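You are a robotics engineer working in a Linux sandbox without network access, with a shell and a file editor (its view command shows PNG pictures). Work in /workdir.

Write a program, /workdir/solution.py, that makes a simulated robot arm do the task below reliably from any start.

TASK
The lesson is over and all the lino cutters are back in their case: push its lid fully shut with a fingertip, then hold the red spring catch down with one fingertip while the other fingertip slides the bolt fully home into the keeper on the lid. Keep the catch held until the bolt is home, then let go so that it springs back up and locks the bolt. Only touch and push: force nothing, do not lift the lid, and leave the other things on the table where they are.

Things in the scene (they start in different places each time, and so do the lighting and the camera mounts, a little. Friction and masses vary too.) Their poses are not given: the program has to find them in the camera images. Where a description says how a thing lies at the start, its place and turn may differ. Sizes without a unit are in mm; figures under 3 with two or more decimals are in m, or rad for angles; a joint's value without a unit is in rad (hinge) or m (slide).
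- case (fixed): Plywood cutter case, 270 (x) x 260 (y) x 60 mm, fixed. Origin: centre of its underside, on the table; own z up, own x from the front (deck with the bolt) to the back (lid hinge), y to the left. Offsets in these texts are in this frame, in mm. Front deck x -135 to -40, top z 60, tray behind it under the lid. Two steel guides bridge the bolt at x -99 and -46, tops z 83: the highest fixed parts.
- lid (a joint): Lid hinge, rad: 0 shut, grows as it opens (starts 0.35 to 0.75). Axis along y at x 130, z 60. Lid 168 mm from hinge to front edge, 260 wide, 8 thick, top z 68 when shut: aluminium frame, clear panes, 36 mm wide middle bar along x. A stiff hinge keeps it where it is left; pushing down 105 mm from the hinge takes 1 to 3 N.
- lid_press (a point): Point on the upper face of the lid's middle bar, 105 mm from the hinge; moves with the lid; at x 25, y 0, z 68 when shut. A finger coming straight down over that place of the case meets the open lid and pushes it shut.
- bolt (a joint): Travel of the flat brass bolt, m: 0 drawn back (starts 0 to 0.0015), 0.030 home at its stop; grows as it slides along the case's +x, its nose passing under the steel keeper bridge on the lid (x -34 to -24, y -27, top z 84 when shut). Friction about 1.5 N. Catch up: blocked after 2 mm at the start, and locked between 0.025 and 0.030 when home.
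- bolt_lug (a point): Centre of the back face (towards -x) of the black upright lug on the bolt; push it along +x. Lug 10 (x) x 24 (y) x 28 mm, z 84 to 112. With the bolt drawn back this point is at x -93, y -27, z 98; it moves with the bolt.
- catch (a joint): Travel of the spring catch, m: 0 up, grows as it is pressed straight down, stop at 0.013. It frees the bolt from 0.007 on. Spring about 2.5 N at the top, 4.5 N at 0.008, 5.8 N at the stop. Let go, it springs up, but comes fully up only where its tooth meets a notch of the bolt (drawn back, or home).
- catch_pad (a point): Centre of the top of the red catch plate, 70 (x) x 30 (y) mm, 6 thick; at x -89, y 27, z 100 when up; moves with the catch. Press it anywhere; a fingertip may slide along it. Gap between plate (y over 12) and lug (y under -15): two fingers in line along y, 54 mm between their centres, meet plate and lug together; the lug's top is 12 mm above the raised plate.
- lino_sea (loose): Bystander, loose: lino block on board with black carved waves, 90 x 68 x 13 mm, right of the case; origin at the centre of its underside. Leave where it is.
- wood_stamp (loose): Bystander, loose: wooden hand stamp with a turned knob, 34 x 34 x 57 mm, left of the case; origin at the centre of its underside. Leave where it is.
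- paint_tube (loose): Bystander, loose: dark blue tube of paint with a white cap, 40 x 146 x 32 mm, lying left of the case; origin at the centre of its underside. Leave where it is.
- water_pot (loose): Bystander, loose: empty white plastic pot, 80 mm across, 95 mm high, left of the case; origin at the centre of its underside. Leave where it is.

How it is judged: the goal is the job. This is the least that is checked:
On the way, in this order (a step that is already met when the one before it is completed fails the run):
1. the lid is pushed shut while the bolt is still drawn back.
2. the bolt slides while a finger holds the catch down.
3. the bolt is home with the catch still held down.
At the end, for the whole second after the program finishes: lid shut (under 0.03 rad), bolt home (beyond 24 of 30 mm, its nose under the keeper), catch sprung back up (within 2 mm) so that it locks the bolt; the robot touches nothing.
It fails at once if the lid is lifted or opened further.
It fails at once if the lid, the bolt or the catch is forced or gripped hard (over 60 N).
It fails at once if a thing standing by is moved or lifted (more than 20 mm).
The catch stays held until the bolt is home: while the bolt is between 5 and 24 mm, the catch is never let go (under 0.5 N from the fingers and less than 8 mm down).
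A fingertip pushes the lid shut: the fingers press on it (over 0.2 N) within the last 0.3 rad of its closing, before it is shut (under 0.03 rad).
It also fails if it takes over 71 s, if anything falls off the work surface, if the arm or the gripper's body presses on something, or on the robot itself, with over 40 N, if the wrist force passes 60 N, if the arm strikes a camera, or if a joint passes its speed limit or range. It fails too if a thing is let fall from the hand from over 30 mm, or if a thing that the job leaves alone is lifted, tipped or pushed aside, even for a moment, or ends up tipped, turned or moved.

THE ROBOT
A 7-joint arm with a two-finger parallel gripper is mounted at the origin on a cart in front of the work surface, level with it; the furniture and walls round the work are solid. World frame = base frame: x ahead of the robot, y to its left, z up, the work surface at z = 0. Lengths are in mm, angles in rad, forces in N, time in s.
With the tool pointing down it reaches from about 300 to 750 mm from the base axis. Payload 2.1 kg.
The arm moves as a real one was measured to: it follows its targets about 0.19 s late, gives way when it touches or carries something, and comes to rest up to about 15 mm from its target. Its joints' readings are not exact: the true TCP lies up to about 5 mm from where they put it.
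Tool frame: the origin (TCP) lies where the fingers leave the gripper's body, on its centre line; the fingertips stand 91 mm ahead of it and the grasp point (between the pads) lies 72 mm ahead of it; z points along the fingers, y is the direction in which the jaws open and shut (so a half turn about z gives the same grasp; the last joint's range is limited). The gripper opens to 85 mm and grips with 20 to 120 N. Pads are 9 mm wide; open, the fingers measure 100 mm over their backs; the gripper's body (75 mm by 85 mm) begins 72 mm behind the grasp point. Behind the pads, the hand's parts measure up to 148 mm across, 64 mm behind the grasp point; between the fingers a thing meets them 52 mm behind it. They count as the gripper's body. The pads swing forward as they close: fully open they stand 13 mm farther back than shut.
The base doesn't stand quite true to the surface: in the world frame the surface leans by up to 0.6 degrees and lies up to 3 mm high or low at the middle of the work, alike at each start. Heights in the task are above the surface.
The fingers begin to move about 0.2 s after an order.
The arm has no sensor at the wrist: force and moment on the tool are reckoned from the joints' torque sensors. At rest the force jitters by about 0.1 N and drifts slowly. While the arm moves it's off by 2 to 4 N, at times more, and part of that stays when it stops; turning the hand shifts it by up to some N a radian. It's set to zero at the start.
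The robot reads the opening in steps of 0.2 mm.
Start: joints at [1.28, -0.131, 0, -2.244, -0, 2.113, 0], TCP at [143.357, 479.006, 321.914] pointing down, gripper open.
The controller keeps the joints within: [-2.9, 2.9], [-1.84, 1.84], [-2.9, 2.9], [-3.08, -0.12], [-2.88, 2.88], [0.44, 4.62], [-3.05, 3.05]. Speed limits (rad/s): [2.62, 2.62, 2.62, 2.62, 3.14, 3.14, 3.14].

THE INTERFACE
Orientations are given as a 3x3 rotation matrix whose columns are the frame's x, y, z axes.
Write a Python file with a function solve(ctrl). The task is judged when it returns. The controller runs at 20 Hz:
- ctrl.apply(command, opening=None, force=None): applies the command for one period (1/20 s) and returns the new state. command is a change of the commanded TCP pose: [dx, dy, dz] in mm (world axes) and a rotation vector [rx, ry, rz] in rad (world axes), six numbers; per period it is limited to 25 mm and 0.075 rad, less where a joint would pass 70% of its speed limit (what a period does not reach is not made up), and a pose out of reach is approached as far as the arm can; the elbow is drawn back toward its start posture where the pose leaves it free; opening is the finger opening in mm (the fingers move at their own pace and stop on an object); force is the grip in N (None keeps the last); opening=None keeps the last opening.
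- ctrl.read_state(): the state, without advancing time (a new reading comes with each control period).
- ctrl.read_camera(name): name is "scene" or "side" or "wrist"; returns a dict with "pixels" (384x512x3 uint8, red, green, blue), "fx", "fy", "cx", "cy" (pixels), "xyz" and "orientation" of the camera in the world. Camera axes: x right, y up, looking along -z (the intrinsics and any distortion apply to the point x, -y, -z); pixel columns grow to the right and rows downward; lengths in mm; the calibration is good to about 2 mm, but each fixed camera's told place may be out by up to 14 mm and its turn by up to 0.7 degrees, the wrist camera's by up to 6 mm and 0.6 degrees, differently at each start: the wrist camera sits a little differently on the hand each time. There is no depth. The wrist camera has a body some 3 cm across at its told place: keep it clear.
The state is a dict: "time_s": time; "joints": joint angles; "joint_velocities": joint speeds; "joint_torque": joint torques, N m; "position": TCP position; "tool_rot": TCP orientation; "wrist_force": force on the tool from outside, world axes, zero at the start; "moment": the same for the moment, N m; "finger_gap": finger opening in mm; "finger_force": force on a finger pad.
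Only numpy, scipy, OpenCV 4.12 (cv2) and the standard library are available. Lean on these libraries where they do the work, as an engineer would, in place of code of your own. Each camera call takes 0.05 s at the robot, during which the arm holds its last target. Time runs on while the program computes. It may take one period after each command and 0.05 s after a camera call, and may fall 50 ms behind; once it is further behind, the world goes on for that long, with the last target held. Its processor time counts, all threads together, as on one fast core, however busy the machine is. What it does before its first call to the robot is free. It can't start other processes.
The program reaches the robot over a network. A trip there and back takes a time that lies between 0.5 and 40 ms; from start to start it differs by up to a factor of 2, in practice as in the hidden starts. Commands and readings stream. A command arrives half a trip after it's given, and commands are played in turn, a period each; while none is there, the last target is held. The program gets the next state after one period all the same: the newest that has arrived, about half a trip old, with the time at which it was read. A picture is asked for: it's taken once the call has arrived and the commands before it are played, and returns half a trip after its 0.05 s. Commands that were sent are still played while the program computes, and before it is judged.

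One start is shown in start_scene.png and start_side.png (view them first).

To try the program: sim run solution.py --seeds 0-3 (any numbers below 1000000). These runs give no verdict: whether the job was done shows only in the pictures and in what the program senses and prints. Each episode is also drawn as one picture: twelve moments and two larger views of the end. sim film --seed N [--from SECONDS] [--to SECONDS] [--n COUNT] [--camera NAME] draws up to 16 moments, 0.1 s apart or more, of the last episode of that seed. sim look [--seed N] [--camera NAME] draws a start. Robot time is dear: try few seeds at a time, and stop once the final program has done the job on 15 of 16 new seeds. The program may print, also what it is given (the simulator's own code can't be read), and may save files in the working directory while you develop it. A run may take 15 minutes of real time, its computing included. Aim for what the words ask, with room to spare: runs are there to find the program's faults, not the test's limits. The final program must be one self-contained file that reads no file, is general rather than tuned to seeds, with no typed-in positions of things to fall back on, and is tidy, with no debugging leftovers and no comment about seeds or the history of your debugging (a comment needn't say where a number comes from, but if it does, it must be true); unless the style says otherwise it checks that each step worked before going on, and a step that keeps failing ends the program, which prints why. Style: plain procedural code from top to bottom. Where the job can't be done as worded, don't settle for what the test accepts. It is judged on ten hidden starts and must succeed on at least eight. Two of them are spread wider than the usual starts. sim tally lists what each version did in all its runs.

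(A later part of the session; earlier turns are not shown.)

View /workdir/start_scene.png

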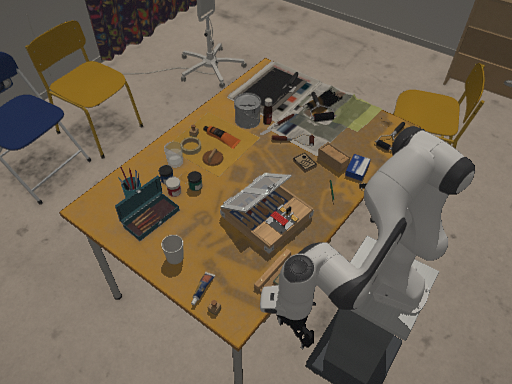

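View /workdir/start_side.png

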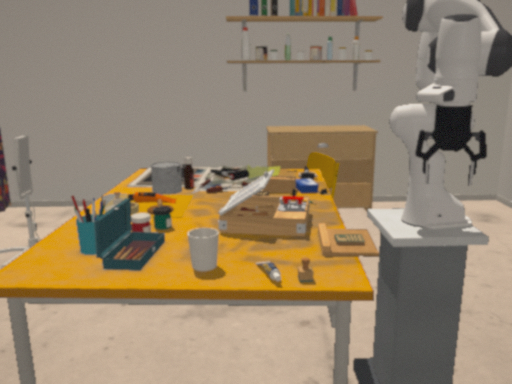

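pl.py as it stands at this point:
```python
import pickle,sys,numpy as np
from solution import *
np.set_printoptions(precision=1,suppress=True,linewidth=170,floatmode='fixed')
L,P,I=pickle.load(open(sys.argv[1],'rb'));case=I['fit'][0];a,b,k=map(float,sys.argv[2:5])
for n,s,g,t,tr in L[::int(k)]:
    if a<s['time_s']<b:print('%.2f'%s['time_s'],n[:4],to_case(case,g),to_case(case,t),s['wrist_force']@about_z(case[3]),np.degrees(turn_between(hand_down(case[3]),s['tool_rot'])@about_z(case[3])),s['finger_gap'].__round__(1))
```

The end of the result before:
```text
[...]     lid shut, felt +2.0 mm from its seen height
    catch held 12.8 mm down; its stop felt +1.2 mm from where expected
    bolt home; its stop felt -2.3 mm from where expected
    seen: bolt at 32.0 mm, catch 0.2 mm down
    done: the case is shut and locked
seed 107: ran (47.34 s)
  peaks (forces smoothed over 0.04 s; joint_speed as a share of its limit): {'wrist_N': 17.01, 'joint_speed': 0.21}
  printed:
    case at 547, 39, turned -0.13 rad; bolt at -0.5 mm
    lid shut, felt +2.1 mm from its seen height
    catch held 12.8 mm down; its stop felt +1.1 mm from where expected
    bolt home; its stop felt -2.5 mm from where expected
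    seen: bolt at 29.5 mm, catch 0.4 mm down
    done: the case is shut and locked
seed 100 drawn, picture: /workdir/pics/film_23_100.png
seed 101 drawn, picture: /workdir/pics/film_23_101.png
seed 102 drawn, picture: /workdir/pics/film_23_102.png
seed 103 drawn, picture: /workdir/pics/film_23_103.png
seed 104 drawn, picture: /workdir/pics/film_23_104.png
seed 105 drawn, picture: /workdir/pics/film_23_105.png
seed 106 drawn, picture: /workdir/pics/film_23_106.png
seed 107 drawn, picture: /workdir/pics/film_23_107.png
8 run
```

```bash
cd /workdir; sed -n '1,55p;165,420p' solution.py; sim film --seed 0 --from 12.5 --to 15.5 --n 12 --camera wrist; python3 pl.py d/r_574_18490.pkl 12 15.2 3
```

View /workdir/pics/film_23_105.png

```text
"""Shut the cutter case and bolt it.

The wrist camera measures both the fingertips and the red catch plate, so the errors of its
mount cancel. The shut fingers push the lid down, which also gives the height of the case by
touch. Then one finger holds the catch while the other slides the bolt, and the camera checks
the result. Lengths are in mm, angles in rad, forces in N.
"""
import itertools

import cv2
import numpy as np
from scipy.optimize import least_squares
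from scipy.spatial import ConvexHull
from scipy.spatial.transform import Rotation

# The case, in its own frame.
PLATE = np.array(list(itertools.product((-124., -54.), (12., 42.), (94., 100.))))
LUG = np.array(list(itertools.product((-93., -83.), (-39., -15.), (84., 112.))))
PLATE_TOP = np.array([-89., 27., 100.])
LUG_BACK_X = -93.
HINGE_X, HINGE_Z = 130., 60.
LID_THICKNESS = 8.
LID_TOP_Z = HINGE_Z + LID_THICKNESS
LID_PRESS_RADIUS = 105.
BOLT_TRAVEL = 30.
CATCH_TRAVEL = 13.

# The hand. The point that is steered lies between the tips of the shut fingers.
PAD_HALF_WIDTH = 4.5
OPEN_SETBACK = 13.
WORK_OPENING = 46.5         # puts the fingers' centres 54 mm apart
WORK_SETBACK = 2.8          # how far the tips stand back at that opening

# Motion.
PERIOD = 0.05
LAG_PERIODS = 4
SERVO_GAIN = 0.1            # share of the tracking error that is made up per period
TRAVEL_SPEED = 200.
CREEP_SPEED = 10.
SEAT_FORCE = 6.             # extra force, with the tips at rest, that marks a stop
JAM_FORCE = 14.             # the same short of the stop: something is in the way
BUMP_FORCE = 22.            # ends any move
STOP_GAP = 1.5              # how far above its stop the catch is held
TRIES = 3
UP = np.array([0., 0., 1.])
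ALL_WAYS = np.eye(3)

# Fingertip places from which the camera looks: over the table, then in the case's frame.
SEARCH_PLACES = [(490., 0., 340.), (490., 160., 340.), (490., -160., 340.), (600., 0., 340.)]
HIGH_VIEW = (-65., 0., 290.)
LOW_VIEWS = [(-65., -60., 190.), (-65., 70., 190.)]


class StepFailed(Exception):
    """A step did not work; the message says why."""
def plate_height(views, case, cam_turn):
    fit = least_squares(lambda x: outline_errors(views, x, cam_turn), case,
                        loss="soft_l1", x_scale="jac")
    return fit.x[2] + PLATE_TOP[2]


def bolt_travel(views, case, cam_turn):
    """The travel at which the black lug's silhouette covers the darkest pixels."""
    travels = np.arange(-8., BOLT_TRAVEL + 8., 0.5)
    brightness = np.zeros(len(travels))
    for shot, _ in views:
        value = shot["pixels"].max(axis=2)
        for i, travel in enumerate(travels):
            corners = project(shot, cam_turn, to_world(case, LUG + [travel, 0., 0.]))
            mask = np.zeros_like(value)
            cv2.fillConvexPoly(mask, cv2.convexHull(np.int32(corners * 16)), 1, shift=4)
            brightness[i] += cv2.mean(value, mask)[0]
    if brightness.min() > 0.7 * brightness.max():
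        raise StepFailed("the bolt's lug is not seen beside the catch plate")
    return travels[brightness.argmin()]


# ---------------------------------------------------------------- motion

def start_arm(ctrl):
    """The record of the arm: what was commanded, what is wanted and what was last read."""
    state = ctrl.read_state()
    position, rot = np.array(state["position"]), np.array(state["tool_rot"])
    offset = np.array([0., 0., 91.])
    return {"ctrl": ctrl, "state": state, "offset": offset, "opening": None,
            "sent": (position, rot), "trim": np.zeros(6),
            "goals": [(position + rot @ offset, rot)] * (LAG_PERIODS + 1)}


def set_offset(arm, offset):
    arm["goals"] = [(tip + rot @ (offset - arm["offset"]), rot) for tip, rot in arm["goals"]]
    arm["offset"] = offset


def tip_now(arm):
    return arm["state"]["position"] + arm["state"]["tool_rot"] @ arm["offset"]


def force_now(arm):
    return np.array(arm["state"]["wrist_force"])


def step(arm, tip, rot, soft=()):
    """One period towards a fingertip pose.

    A trim slowly makes up the arm's sag and friction. It is frozen along the directions in
    soft, so that it does not build up force against what the fingers touch.
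    """
    due_tip, due_rot = arm["goals"][-LAG_PERIODS]
    miss = due_tip - tip_now(arm)
    for direction in soft:
        miss -= direction * (miss @ direction)
    error = np.r_[np.clip(miss, -5., 5.), turn_between(arm["state"]["tool_rot"], due_rot)]
    limit = np.array([25., 25., 25., 0.05, 0.05, 0.05])
    arm["trim"] = np.clip(arm["trim"] + SERVO_GAIN * error, -limit, limit)

    position = tip - rot @ arm["offset"] + arm["trim"][:3]
    trimmed_rot = Rotation.from_rotvec(arm["trim"][3:]).as_matrix() @ rot
    command = np.r_[position - arm["sent"][0], turn_between(arm["sent"][1], trimmed_rot)]
    arm["state"] = arm["ctrl"].apply(command, opening=arm["opening"], force=20.)
    arm["sent"] = (position, trimmed_rot)
    arm["goals"] = arm["goals"][1:] + [(tip, rot)]


def hold(arm, seconds):
    for _ in range(round(seconds / PERIOD)):
        step(arm, *arm["goals"][-1])


def follow(arm, path, seconds, rot=None):
    """Move smoothly along path(u), u from 0 to 1, and give up on meeting something firm."""
    start_rot = arm["goals"][-1][1]
    turn = np.zeros(3) if rot is None else turn_between(start_rot, rot)
    start_force = force_now(arm)
    for t in np.linspace(0., 1., int(seconds / PERIOD) + 2)[1:]:
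        u = t * t * (3. - 2. * t)
        step(arm, path(u), Rotation.from_rotvec(u * turn).as_matrix() @ start_rot)
        pushed = force_now(arm)
        if min(np.linalg.norm(pushed - start_force), np.linalg.norm(pushed)) > BUMP_FORCE:
            raise StepFailed(f"the hand met something firm at {tip_now(arm).round()}")


def move(arm, tip, rot=None, speed=TRAVEL_SPEED):
    start, start_rot = arm["goals"][-1]
    angle = 0. if rot is None else np.linalg.norm(turn_between(start_rot, rot))
    seconds = max(np.linalg.norm(tip - start) / speed, angle / 0.6, 0.6)
    follow(arm, lambda u: start + u * (tip - start), seconds, rot)


def settle(arm):
    """Wait until the fingers have their opening and the tips stand at their goal."""
    hold(arm, 0.4)
    for _ in range(50):
        miss = np.linalg.norm(tip_now(arm) - arm["goals"][-1][0])
        if miss < 1.5 and abs(arm["state"]["finger_gap"] - arm["opening"]) < 1.5:
            return
        hold(arm, PERIOD)
    if miss > 3. or abs(arm["state"]["finger_gap"] - arm["opening"]) > 1.5:
        raise StepFailed(f"the hand does not come to its place (off by {miss:.1f} mm, "
                         f"opening {arm['state']['finger_gap']:.1f} mm)")


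def push_to_stop(arm, direction, soft, expected, slack, name):
    """Creep on until the tips stand still under a small extra force.

    The stop has to lie within slack of the point expected; returns how far beyond it lies.
    """
    start, rot = arm["goals"][-1]
    places, forces = np.empty(0), np.empty(0)
    for distance in np.arange(0., (expected - start) @ direction + 60., CREEP_SPEED * PERIOD):
        step(arm, start + distance * direction, rot, soft)
        beyond = (tip_now(arm) - expected) @ direction
        places = np.append(places, beyond)
        forces = np.append(forces, -force_now(arm) @ direction)
        standing = forces[places > beyond - 1.]
        build_up = forces[-1] - standing.min()
        if build_up > SEAT_FORCE and len(standing) > 8 and abs(beyond) < slack:
            return beyond
        if beyond > slack or build_up > JAM_FORCE or forces[-1] - forces[0] > BUMP_FORCE:
            break
    raise StepFailed(f"the {name} does not come to its stop ({beyond:+.1f} mm from it)")


def ease_off(arm):
    """Take the extra force off a downward press, and hold the tips just above the stop."""
    start, rot = arm["goals"][-1]
    stop_z, pressed = tip_now(arm)[2], force_now(arm)[2]
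    for rise in np.arange(0., 25., CREEP_SPEED * PERIOD):
        step(arm, start + rise * UP, rot, ALL_WAYS)
        if tip_now(arm)[2] > stop_z + 0.3 or force_now(arm)[2] < pressed - SEAT_FORCE + 2.:
            break
    # The goal moves up to the tips and the trim takes over the difference.
    goal = arm["goals"][-1][0]
    shift = (stop_z + STOP_GAP - goal[2]) * UP
    arm["goals"] = [(goal + shift, rot)] * len(arm["goals"])
    arm["trim"][:3] -= shift


def unwind(arm, direction):
    """Draw the goal back to the tips, so that the soft arm stops pushing along direction."""
    start, rot = arm["goals"][-1]
    lead = (start - tip_now(arm)) @ direction
    for distance in np.r_[np.linspace(0., lead, 20), [lead] * LAG_PERIODS]:
        step(arm, start - distance * direction, rot, [direction])


# ---------------------------------------------------------------- steps of the job

def look_for_plate(arm):
    """(picture, outline, rough case pose), or None."""
    hold(arm, 0.7)
    shot = arm["ctrl"].read_camera("wrist")
    found = find_plate(shot)
    return None if found is None else (shot, *found)


def search_case(arm):
    for place in SEARCH_PLACES:
        move(arm, np.array(place), hand_down(0.))
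        found = look_for_plate(arm)
        if found is not None:
            return found[2]
    raise StepFailed("the red catch plate is not in sight")


def take_views(arm, case, places):
    views = []
    for place in places:
        move(arm, to_world(case, place), hand_down(case[3]), speed=130.)
        for _ in range(TRIES):
            found = look_for_plate(arm)
            if found is not None:
                break
        else:
            raise StepFailed("the catch plate is not seen from close by")
        views.append(found[:2])
    return views


def lid_point(case, angle):
    """lid_press in the world, with the lid at this angle."""
    c, s = np.cos(angle), np.sin(angle)
    return to_world(case, [HINGE_X - LID_PRESS_RADIUS * c + LID_THICKNESS * s, 0.,
                           HINGE_Z + LID_PRESS_RADIUS * s + LID_THICKNESS * c])


def shut_lid(arm, case):
    """Push the lid shut along its arc; returns how far above its seen height it was felt."""
    first_angle, last_angle, clear_z = 0.9, 0.12, case[2] + 235.
    move(arm, np.r_[tip_now(arm)[:2], clear_z])
    move(arm, np.r_[lid_point(case, first_angle)[:2], clear_z], hand_down(case[3]), speed=110.)
    move(arm, lid_point(case, first_angle) + 10. * UP, speed=70.)
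    settle(arm)
    follow(arm, lambda u: lid_point(case, first_angle + u * (last_angle - first_angle))
           + 10. * (1. - u) * UP, 3.5)
    height = -push_to_stop(arm, -UP, ALL_WAYS, lid_point(case, 0.), 8., "lid")
    ease_off(arm)
    move(arm, lid_point(case, 0.) + 75. * UP, speed=70.)
    return height


def slide_bolt(arm, case, travel):
    """Hold the catch with the left finger and push the lug home with the right one."""
    ahead = about_z(case[3])[:, 0]
    touch_x = LUG_BACK_X - PAD_HALF_WIDTH
    start_x, top_z = touch_x + travel - 13., PLATE_TOP[2] - WORK_SETBACK
    on_plate = to_world(case, [start_x, 0., top_z])
    arm["opening"] = WORK_OPENING
    move(arm, on_plate + 40. * UP, speed=100.)
    settle(arm)
    move(arm, on_plate + 6. * UP, speed=30.)
    settle(arm)

    beyond = push_to_stop(arm, -UP, ALL_WAYS, on_plate - CATCH_TRAVEL * UP, 4.5, "catch")
    ease_off(arm)
    depth = (on_plate - tip_now(arm))[2] - beyond
    print(f"catch held {depth:.1f} mm down; its stop felt {beyond:+.1f} mm from where expected")
    if depth < 8.:
        raise StepFailed("the catch does not stay down under the finger")

    home = to_world(case, [touch_x + BOLT_TRAVEL, 0., top_z])
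    beyond = push_to_stop(arm, ahead, [ahead], home, 8., "bolt")
    print(f"bolt home; its stop felt {beyond:+.1f} mm from where expected")

    # Stop pushing first, so that the finger does not drag on it as it lets the catch go.
    unwind(arm, ahead)
    move(arm, arm["goals"][-1][0] + 55. * UP, speed=35.)


def do_job(arm):
    finger_state = arm["state"]
    finger_shot = arm["ctrl"].read_camera("wrist")

    arm["opening"] = 0.
    case = search_case(arm)
    views = take_views(arm, case, [HIGH_VIEW] + LOW_VIEWS)
    case, cam_turn = fit_case_and_camera(views, case)
    set_offset(arm, fingertip_offset(finger_shot, finger_state, cam_turn))
    catch_up = plate_height(views[1:], case, cam_turn)
    travel = bolt_travel(views[1:], case, cam_turn)
    print(f"case at {case[0]:.0f}, {case[1]:.0f}, turned {case[3]:.2f} rad; "
          f"bolt at {travel:.1f} mm")
    if travel > 6.:
        raise StepFailed("the bolt is not drawn back, so the lid cannot be shut")

    height = shut_lid(arm, case)
    print(f"lid shut, felt {height:+.1f} mm from its seen height")
    slide_bolt(arm, case + [0., 0., height, 0.], travel)

    arm["opening"] = 0.
    views = take_views(arm, case, LOW_VIEWS)
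picture: /workdir/pics/part_2_0.png
12.05 hold [ 71.0   0.0 157.2] [ 72.5   0.6 155.1] [ 4.5 -3.2 -2.4] [-0.1  0.5  0.1] 0.0
12.20 hold [ 71.0   0.0 157.2] [ 72.7   0.5 152.8] [ 4.4 -2.8 -1.8] [-0.1  0.3  0.1] 0.0
12.35 hold [ 71.0   0.0 157.2] [ 73.6   0.3 153.0] [ 3.6 -2.4 -1.2] [-0.0  0.1  0.1] 0.0
12.50 hold [ 71.0   0.0 157.2] [ 74.0   0.3 153.1] [ 3.9 -2.5 -1.3] [0.0 0.0 0.0] 0.0
12.65 hold [ 71.0   0.0 157.2] [ 74.0   0.3 153.1] [ 3.8 -2.4 -1.4] [0.1 0.0 0.0] 0.0
12.80 hold [ 71.0   0.0 157.2] [ 74.2   0.4 153.7] [ 4.1 -1.9 -1.6] [ 0.1 -0.0  0.0] 0.0
12.95 hold [ 71.0   0.0 157.2] [ 74.5   0.5 155.0] [ 4.3 -2.8 -1.3] [ 0.1 -0.1  0.0] 0.0
13.10 hold [ 71.0   0.0 157.2] [ 74.3   0.6 156.3] [ 4.7 -2.5 -1.2] [ 0.2 -0.2  0.0] 0.0
13.25 hold [ 71.0   0.0 157.2] [ 73.4   0.5 157.0] [ 4.5 -3.0 -1.4] [ 0.2 -0.2  0.0] 0.0
13.40 hold [ 71.0   0.0 157.2] [ 72.4   0.5 157.3] [ 3.8 -3.4 -1.0] [ 0.2 -0.2  0.0] 0.0
13.55 foll [ 70.9   0.0 157.2] [ 71.6   0.5 157.3] [ 3.4 -2.9 -1.0] [ 0.2 -0.1  0.0] 0.0
13.70 foll [ 70.1  -0.0 156.5] [ 71.0   0.5 157.2] [ 3.8 -3.5 -1.0] [ 0.2 -0.1  0.0] 0.0
13.85 foll [ 68.5   0.0 155.1] [ 70.0   0.5 156.7] [ 3.9 -3.1 -0.6] [0.3 0.0 0.0] 0.0
14.00 foll [ 66.1  -0.0 153.0] [ 68.1   0.4 155.5] [ 3.1 -2.6 -0.3] [0.3 0.2 0.0] 0.0
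14.15 foll [ 63.1  -0.0 150.2] [ 66.0   0.4 153.7] [ 2.8 -2.4 -0.4] [0.3 0.3 0.0] 0.0
14.30 foll [ 59.7  -0.0 146.7] [ 63.6   0.4 150.8] [ 2.4 -2.9 -0.0] [0.3 0.2 0.0] 0.0
14.45 foll [ 56.0  -0.0 142.6] [ 60.6   0.4 147.2] [ 3.0 -3.6 -0.1] [0.3 0.2 0.0] 0.0
14.60 foll [ 52.2   0.0 138.0] [ 57.1   0.4 142.9] [ 3.1 -4.2 -0.6] [0.3 0.1 0.1] 0.0
14.75 foll [ 48.3  -0.0 132.8] [ 53.1   0.3 138.2] [ 3.8 -3.6  0.5] [0.3 0.1 0.1] -0.0
14.90 foll [ 44.6   0.0 127.2] [ 51.0   0.4 135.7] [ 4.7 -3.6  0.8] [ 0.3 -0.3  0.1] -0.0
15.05 foll [ 41.1  -0.0 121.4] [ 47.9   0.4 132.0] [ 4.1 -3.8  1.6] [ 0.3 -0.5  0.1] -0.0
```

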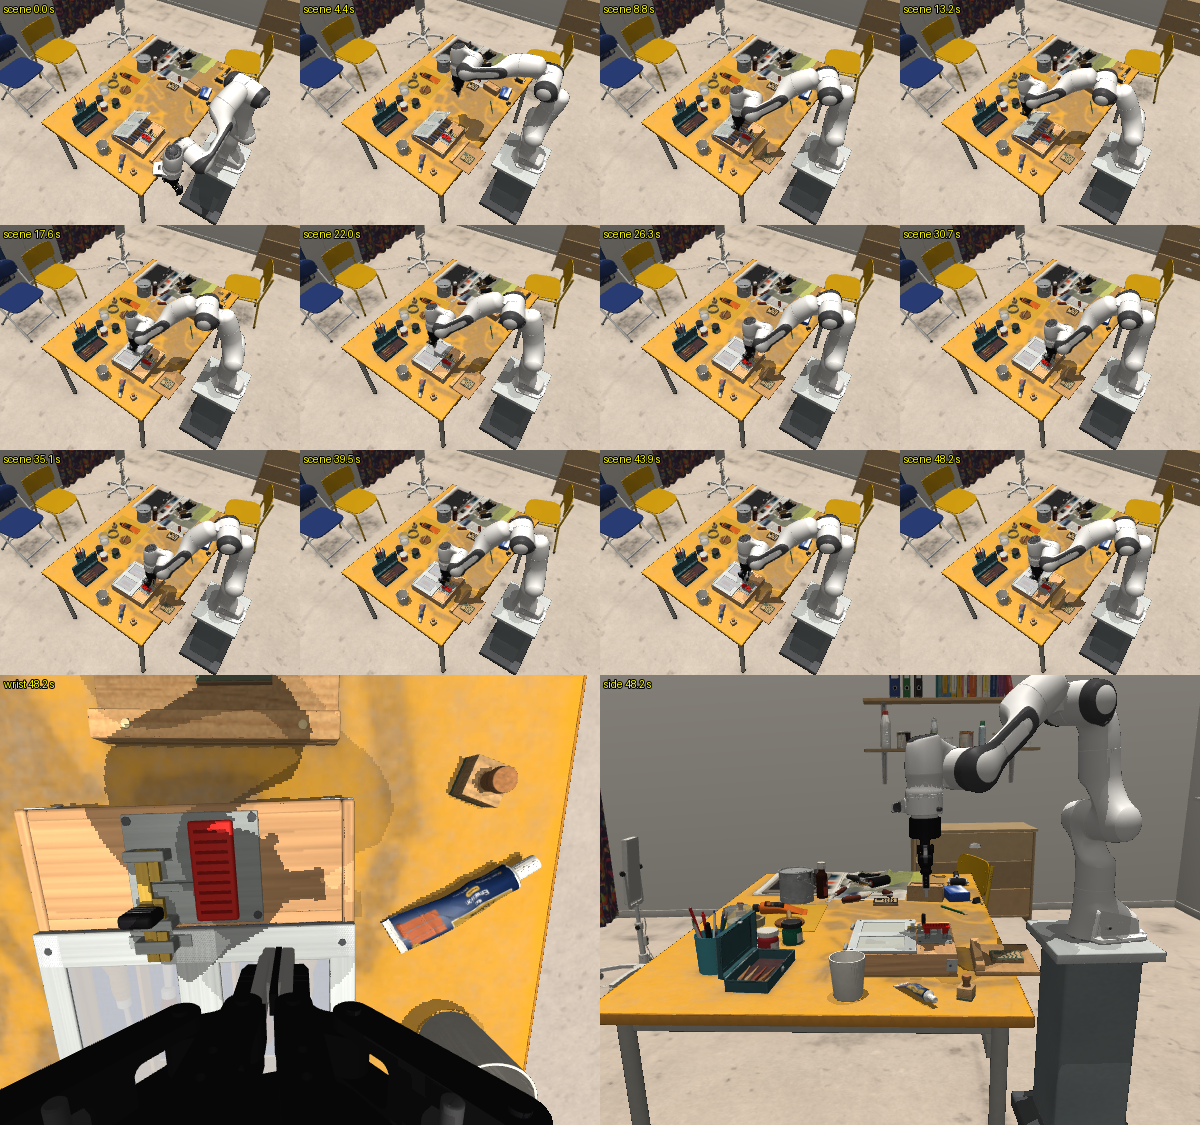

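```bash
cd /workdir; python3 -c "
import pickle,glob,numpy as np
for f in glob.glob('d/r_*_1883*'):
    L,P,I=pickle.load(open(f,'rb'));T=np.array([l[4] for l in L]);print(f,T.min(0).round(3),T.max(0).round(3))"
```

View /workdir/pics/part_2_0.png

```text
d/r_548_18835.pkl [-11.712 -14.579  -5.436  -0.023  -0.031  -0.05 ] [ 9.123  5.329 11.527  0.023  0.024  0.017]
d/r_578_18834.pkl [-12.712 -14.58   -5.74   -0.023  -0.031  -0.04 ] [ 8.904  6.727 10.137  0.02   0.024  0.029]
d/r_545_18835.pkl [-11.255 -14.583  -5.58   -0.023  -0.028  -0.05 ] [ 9.186  5.713 11.593  0.023  0.024  0.017]
d/r_531_18837.pkl [-11.952 -14.581  -6.301  -0.023  -0.027  -0.04 ] [8.911 6.179 9.864 0.018 0.028 0.034]
```

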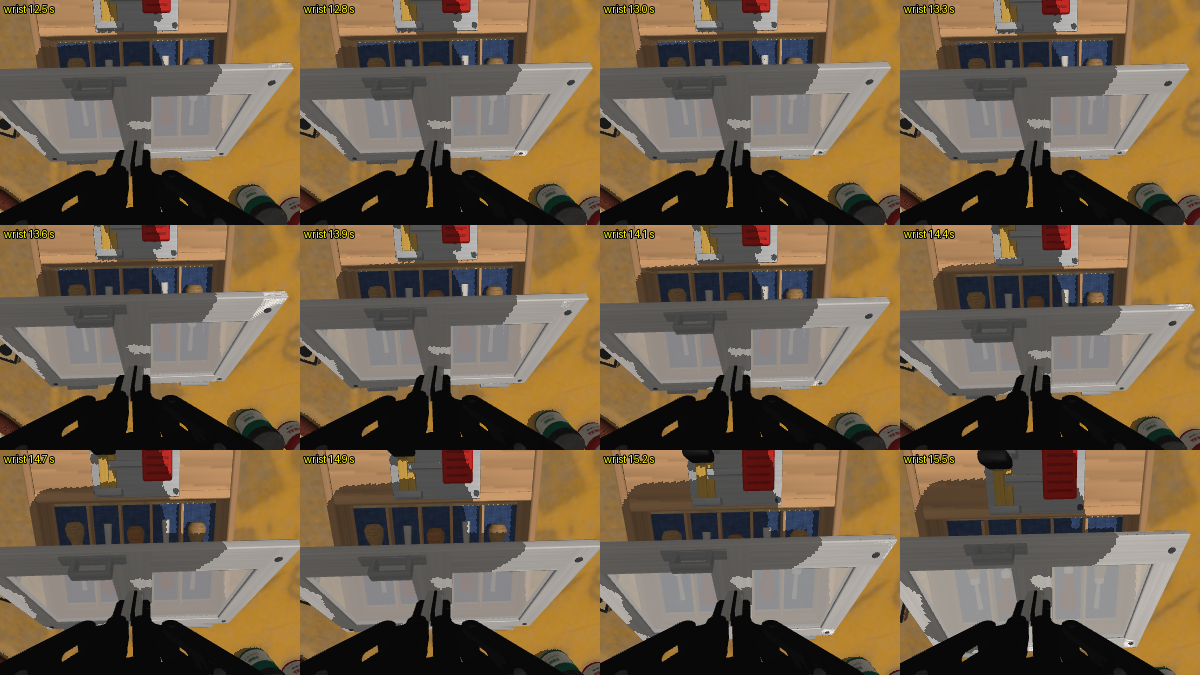

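```bash
cd /workdir; sed -i '/^LID_TOP_Z/d; s/so that the finger does not drag on it as it lets the catch go/so that the finger does not drag on the lug as the hand rises/' solution.py; tail -28 solution.py; sim run solution.py --seeds 2000-2007 | grep -v drawn
```

```text
    print(f"case at {case[0]:.0f}, {case[1]:.0f}, turned {case[3]:.2f} rad; "
          f"bolt at {travel:.1f} mm")
    if travel > 6.:
        raise StepFailed("the bolt is not drawn back, so the lid cannot be shut")

    height = shut_lid(arm, case)
    print(f"lid shut, felt {height:+.1f} mm from its seen height")
    slide_bolt(arm, case + [0., 0., height, 0.], travel)

    arm["opening"] = 0.
    views = take_views(arm, case, LOW_VIEWS)
    travel = bolt_travel(views, case, cam_turn)
    catch_down = catch_up - plate_height(views, case, cam_turn)
    print(f"seen: bolt at {travel:.1f} mm, catch {catch_down:.1f} mm down")
    if travel < BOLT_TRAVEL - 5. or catch_down > 2.:
        raise StepFailed("the bolt is not seen locked home")


def solve(ctrl):
    arm = start_arm(ctrl)
    try:
        do_job(arm)
        print("done: the case is shut and locked")
    except StepFailed as reason:
        print(f"stopped: {reason}")
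        tip, rot = tip_now(arm), arm["goals"][-1][1]
        for rise in np.linspace(0., 70., 40):
            step(arm, tip + rise * UP, rot)
seed 2000: ran (47.66 s)
  peaks (forces smoothed over 0.04 s; joint_speed as a share of its limit): {'wrist_N': 16.97, 'joint_speed': 0.23}
  printed:
    case at 582, 10, turned -0.09 rad; bolt at -0.5 mm
    lid shut, felt +2.1 mm from its seen height
    catch held 12.8 mm down; its stop felt +1.2 mm from where expected
    bolt home; its stop felt -2.9 mm from where expected
    seen: bolt at 29.5 mm, catch 0.2 mm down
    done: the case is shut and locked
seed 2001: ran (47.59 s)
  peaks (forces smoothed over 0.04 s; joint_speed as a share of its limit): {'wrist_N': 15.78, 'joint_speed': 0.35}
  printed:
    case at 579, -35, turned 0.38 rad; bolt at -0.5 mm
    lid shut, felt +1.3 mm from its seen height
    catch held 12.8 mm down; its stop felt +1.4 mm from where expected
    bolt home; its stop felt -2.7 mm from where expected
    seen: bolt at 29.0 mm, catch 0.4 mm down
    done: the case is shut and locked
seed 2002: ran (47.19 s)
  peaks (forces smoothed over 0.04 s; joint_speed as a share of its limit): {'wrist_N': 14.42, 'joint_speed': 0.21}
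  printed:
    case at 557, 74, turned -0.14 rad; bolt at 0.5 mm
    lid shut, felt +2.7 mm from its seen height
    catch held 12.8 mm down; its stop felt +1.2 mm from where expected
    bolt home; its stop felt -2.7 mm from where expected
    seen: bolt at 30.0 mm, catch 0.4 mm down
    done: the case is shut and locked
seed 2003: ran (47.88 s)
  peaks (forces smoothed over 0.04 s; joint_speed as a share of its limit): {'wrist_N': 14.65, 'joint_speed': 0.3}
  printed:
    case at 592, 10, turned -0.52 rad; bolt at 1.5 mm
    lid shut, felt +1.4 mm from its seen height
    catch held 12.7 mm down; its stop felt +0.9 mm from where expected
    bolt home; its stop felt -2.9 mm from where expected
    seen: bolt at 30.0 mm, catch 0.6 mm down
    done: the case is shut and locked
seed 2004: ran (47.28 s)
  peaks (forces smoothed over 0.04 s; joint_speed as a share of its limit): {'wrist_N': 16.1, 'joint_speed': 0.23}
  printed:
    case at 578, 57, turned 0.08 rad; bolt at -1.0 mm
    lid shut, felt +2.0 mm from its seen height
    catch held 12.8 mm down; its stop felt +1.3 mm from where expected
    bolt home; its stop felt -3.0 mm from where expected
    seen: bolt at 29.0 mm, catch 0.5 mm down
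    done: the case is shut and locked
seed 2005: ran (47.18 s)
  peaks (forces smoothed over 0.04 s; joint_speed as a share of its limit): {'wrist_N': 16.65, 'joint_speed': 0.22}
  printed:
    case at 539, -57, turned 0.02 rad; bolt at 0.0 mm
    lid shut, felt +1.8 mm from its seen height
    catch held 12.8 mm down; its stop felt +1.2 mm from where expected
    bolt home; its stop felt -2.4 mm from where expected
    seen: bolt at 29.0 mm, catch -0.1 mm down
    done: the case is shut and locked
seed 2006: ran (47.76 s)
  peaks (forces smoothed over 0.04 s; joint_speed as a share of its limit): {'wrist_N': 15.05, 'joint_speed': 0.24}
  printed:
    case at 590, 42, turned -0.30 rad; bolt at -0.5 mm
    lid shut, felt +1.4 mm from its seen height
    catch held 12.7 mm down; its stop felt +1.1 mm from where expected
    bolt home; its stop felt -2.4 mm from where expected
    seen: bolt at 29.5 mm, catch 0.6 mm down
    done: the case is shut and locked
seed 2007: ran (47.02 s)
  peaks (forces smoothed over 0.04 s; joint_speed as a share of its limit): {'wrist_N': 16.8, 'joint_speed': 0.22}
  printed:
    case at 545, -31, turned -0.35 rad; bolt at 0.5 mm
    lid shut, felt +2.6 mm from its seen height
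    catch held 12.7 mm down; its stop felt +1.0 mm from where expected
    bolt home; its stop felt -2.5 mm from where expected
    seen: bolt at 30.0 mm, catch 0.1 mm down
    done: the case is shut and locked
8 run
```

```bash
cd /workdir; sim run solution.py --seeds 2008-2015 | grep -v drawn; sim tally; python3 -c "
import cv2,glob,numpy as np
I=[cv2.resize(cv2.imread(glob.glob(f'pics/film_*_{s}.png')[0])[675:],None,fx=.42,fy=.42,interpolation=cv2.INTER_AREA) for s in range(2000,2016)]
cv2.imwrite('m.png',np.vstack([np.hstack(I[i:i+4]) for i in range(0,16,4)]))"
```

View /workdir/m.png

```text
seed 2008: ran (47.38 s)
  peaks (forces smoothed over 0.04 s; joint_speed as a share of its limit): {'wrist_N': 15.14, 'joint_speed': 0.27}
  printed:
    case at 549, -36, turned -0.56 rad; bolt at 1.5 mm
    lid shut, felt +1.5 mm from its seen height
    catch held 12.7 mm down; its stop felt +0.9 mm from where expected
    bolt home; its stop felt -2.2 mm from where expected
    seen: bolt at 30.0 mm, catch 0.6 mm down
    done: the case is shut and locked
seed 2009: ran (47.43 s)
  peaks (forces smoothed over 0.04 s; joint_speed as a share of its limit): {'wrist_N': 15.35, 'joint_speed': 0.26}
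  printed:
    case at 539, -40, turned -0.53 rad; bolt at 0.5 mm
    lid shut, felt +1.7 mm from its seen height
    catch held 12.7 mm down; its stop felt +0.9 mm from where expected
    bolt home; its stop felt -2.5 mm from where expected
    seen: bolt at 29.5 mm, catch 0.5 mm down
    done: the case is shut and locked
seed 2010: ran (47.31 s)
  peaks (forces smoothed over 0.04 s; joint_speed as a share of its limit): {'wrist_N': 17.01, 'joint_speed': 0.22}
  printed:
    case at 577, 60, turned 0.01 rad; bolt at 0.5 mm
    lid shut, felt +2.2 mm from its seen height
    catch held 12.8 mm down; its stop felt +1.2 mm from where expected
    bolt home; its stop felt -3.1 mm from where expected
    seen: bolt at 29.0 mm, catch 0.2 mm down
    done: the case is shut and locked
seed 2011: ran (47.68 s)
  peaks (forces smoothed over 0.04 s; joint_speed as a share of its limit): {'wrist_N': 15.56, 'joint_speed': 0.23}
  printed:
    case at 530, -59, turned -0.53 rad; bolt at -0.5 mm
    lid shut, felt +2.4 mm from its seen height
    catch held 12.7 mm down; its stop felt +0.9 mm from where expected
    bolt home; its stop felt -2.5 mm from where expected
    seen: bolt at 29.0 mm, catch 0.5 mm down
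    done: the case is shut and locked
seed 2012: ran (47.62 s)
  peaks (forces smoothed over 0.04 s; joint_speed as a share of its limit): {'wrist_N': 15.32, 'joint_speed': 0.22}
  printed:
    case at 589, 48, turned -0.17 rad; bolt at 0.5 mm
    lid shut, felt +1.7 mm from its seen height
    catch held 12.8 mm down; its stop felt +1.2 mm from where expected
    bolt home; its stop felt -2.6 mm from where expected
    seen: bolt at 29.5 mm, catch 0.2 mm down
    done: the case is shut and locked
seed 2013: ran (47.45 s)
  peaks (forces smoothed over 0.04 s; joint_speed as a share of its limit): {'wrist_N': 16.07, 'joint_speed': 0.23}
  printed:
    case at 558, -93, turned -0.14 rad; bolt at 0.5 mm
    lid shut, felt +1.2 mm from its seen height
    catch held 12.8 mm down; its stop felt +1.2 mm from where expected
    bolt home; its stop felt -2.6 mm from where expected
    seen: bolt at 29.5 mm, catch 0.0 mm down
    done: the case is shut and locked
seed 2014: ran (47.53 s)
  peaks (forces smoothed over 0.04 s; joint_speed as a share of its limit): {'wrist_N': 16.34, 'joint_speed': 0.24}
  printed:
    case at 609, 39, turned 0.06 rad; bolt at 0.5 mm
    lid shut, felt +1.8 mm from its seen height
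    catch held 12.8 mm down; its stop felt +1.4 mm from where expected
    bolt home; its stop felt -2.6 mm from where expected
    seen: bolt at 29.5 mm, catch -0.1 mm down
    done: the case is shut and locked
seed 2015: ran (47.43 s)
  peaks (forces smoothed over 0.04 s; joint_speed as a share of its limit): {'wrist_N': 16.75, 'joint_speed': 0.27}
  printed:
    case at 527, -48, turned 0.26 rad; bolt at -0.5 mm
    lid shut, felt +1.1 mm from its seen height
    catch held 12.8 mm down; its stop felt +1.3 mm from where expected
    bolt home; its stop felt -2.7 mm from where expected
    seen: bolt at 28.5 mm, catch 0.7 mm down
    done: the case is shut and locked
8 run
version 1, e0.py: 1 runs, on seeds 0; peak wrist force 0 N, highest fall 0 mm, largest shift of a thing to be left alone 0 mm
version 2, e1.py: 2 runs, on seeds 0-1; peak wrist force 1 N, highest fall 0 mm, largest shift of a thing to be left alone 0 mm
version 3, dev.py: 2 runs, on seeds 0-1; peak wrist force 17 N, highest fall 0 mm, largest shift of a thing to be left alone 0 mm
version 4, dev.py: 4 runs, on seeds 2-3,6,11; peak wrist force 15 N, highest fall 0 mm, largest shift of a thing to be left alone 0 mm
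version 5, dev.py: 2 runs, on seeds 2,6; peak wrist force 16 N, highest fall 0 mm, largest shift of a thing to be left alone 0 mm
version 6, dev.py: 4 runs, on seeds 2-3,11,14; peak wrist force 16 N, highest fall 0 mm, largest shift of a thing to be left alone 0 mm
version 7, solution.py: 8 runs, on seeds 100-107; peak wrist force 18 N, highest fall 0 mm, largest shift of a thing to be left alone 0 mm
version 8, solution.py as it stands: 16 runs, on seeds 2000-2015; peak wrist force 17 N, highest fall 0 mm, largest shift of a thing to be left alone 0 mm
```

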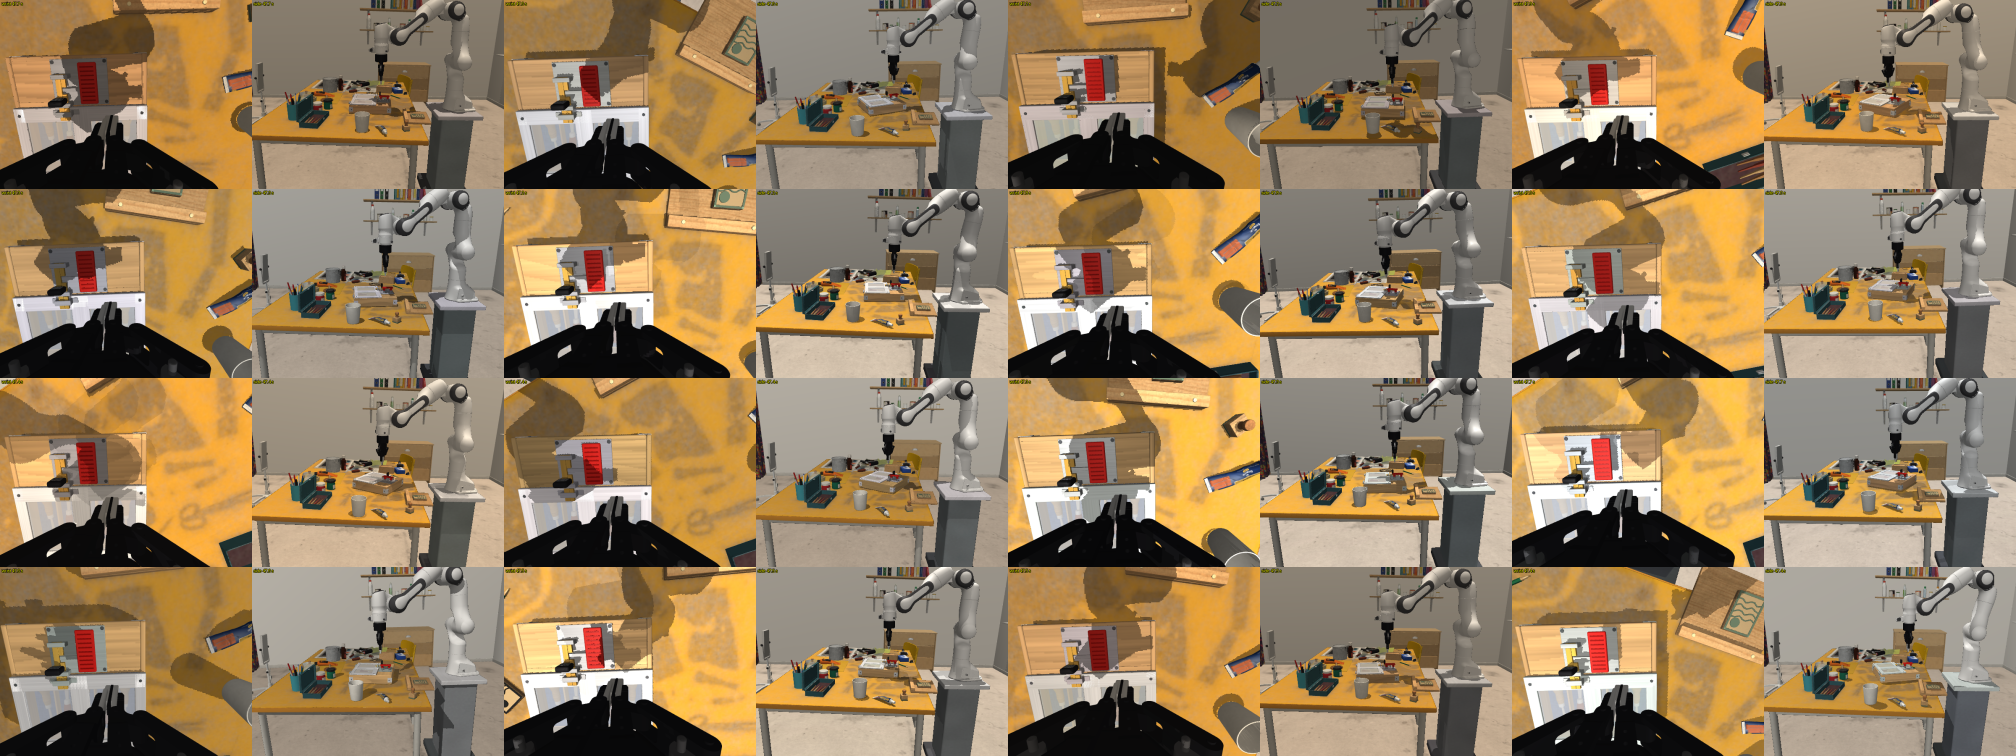

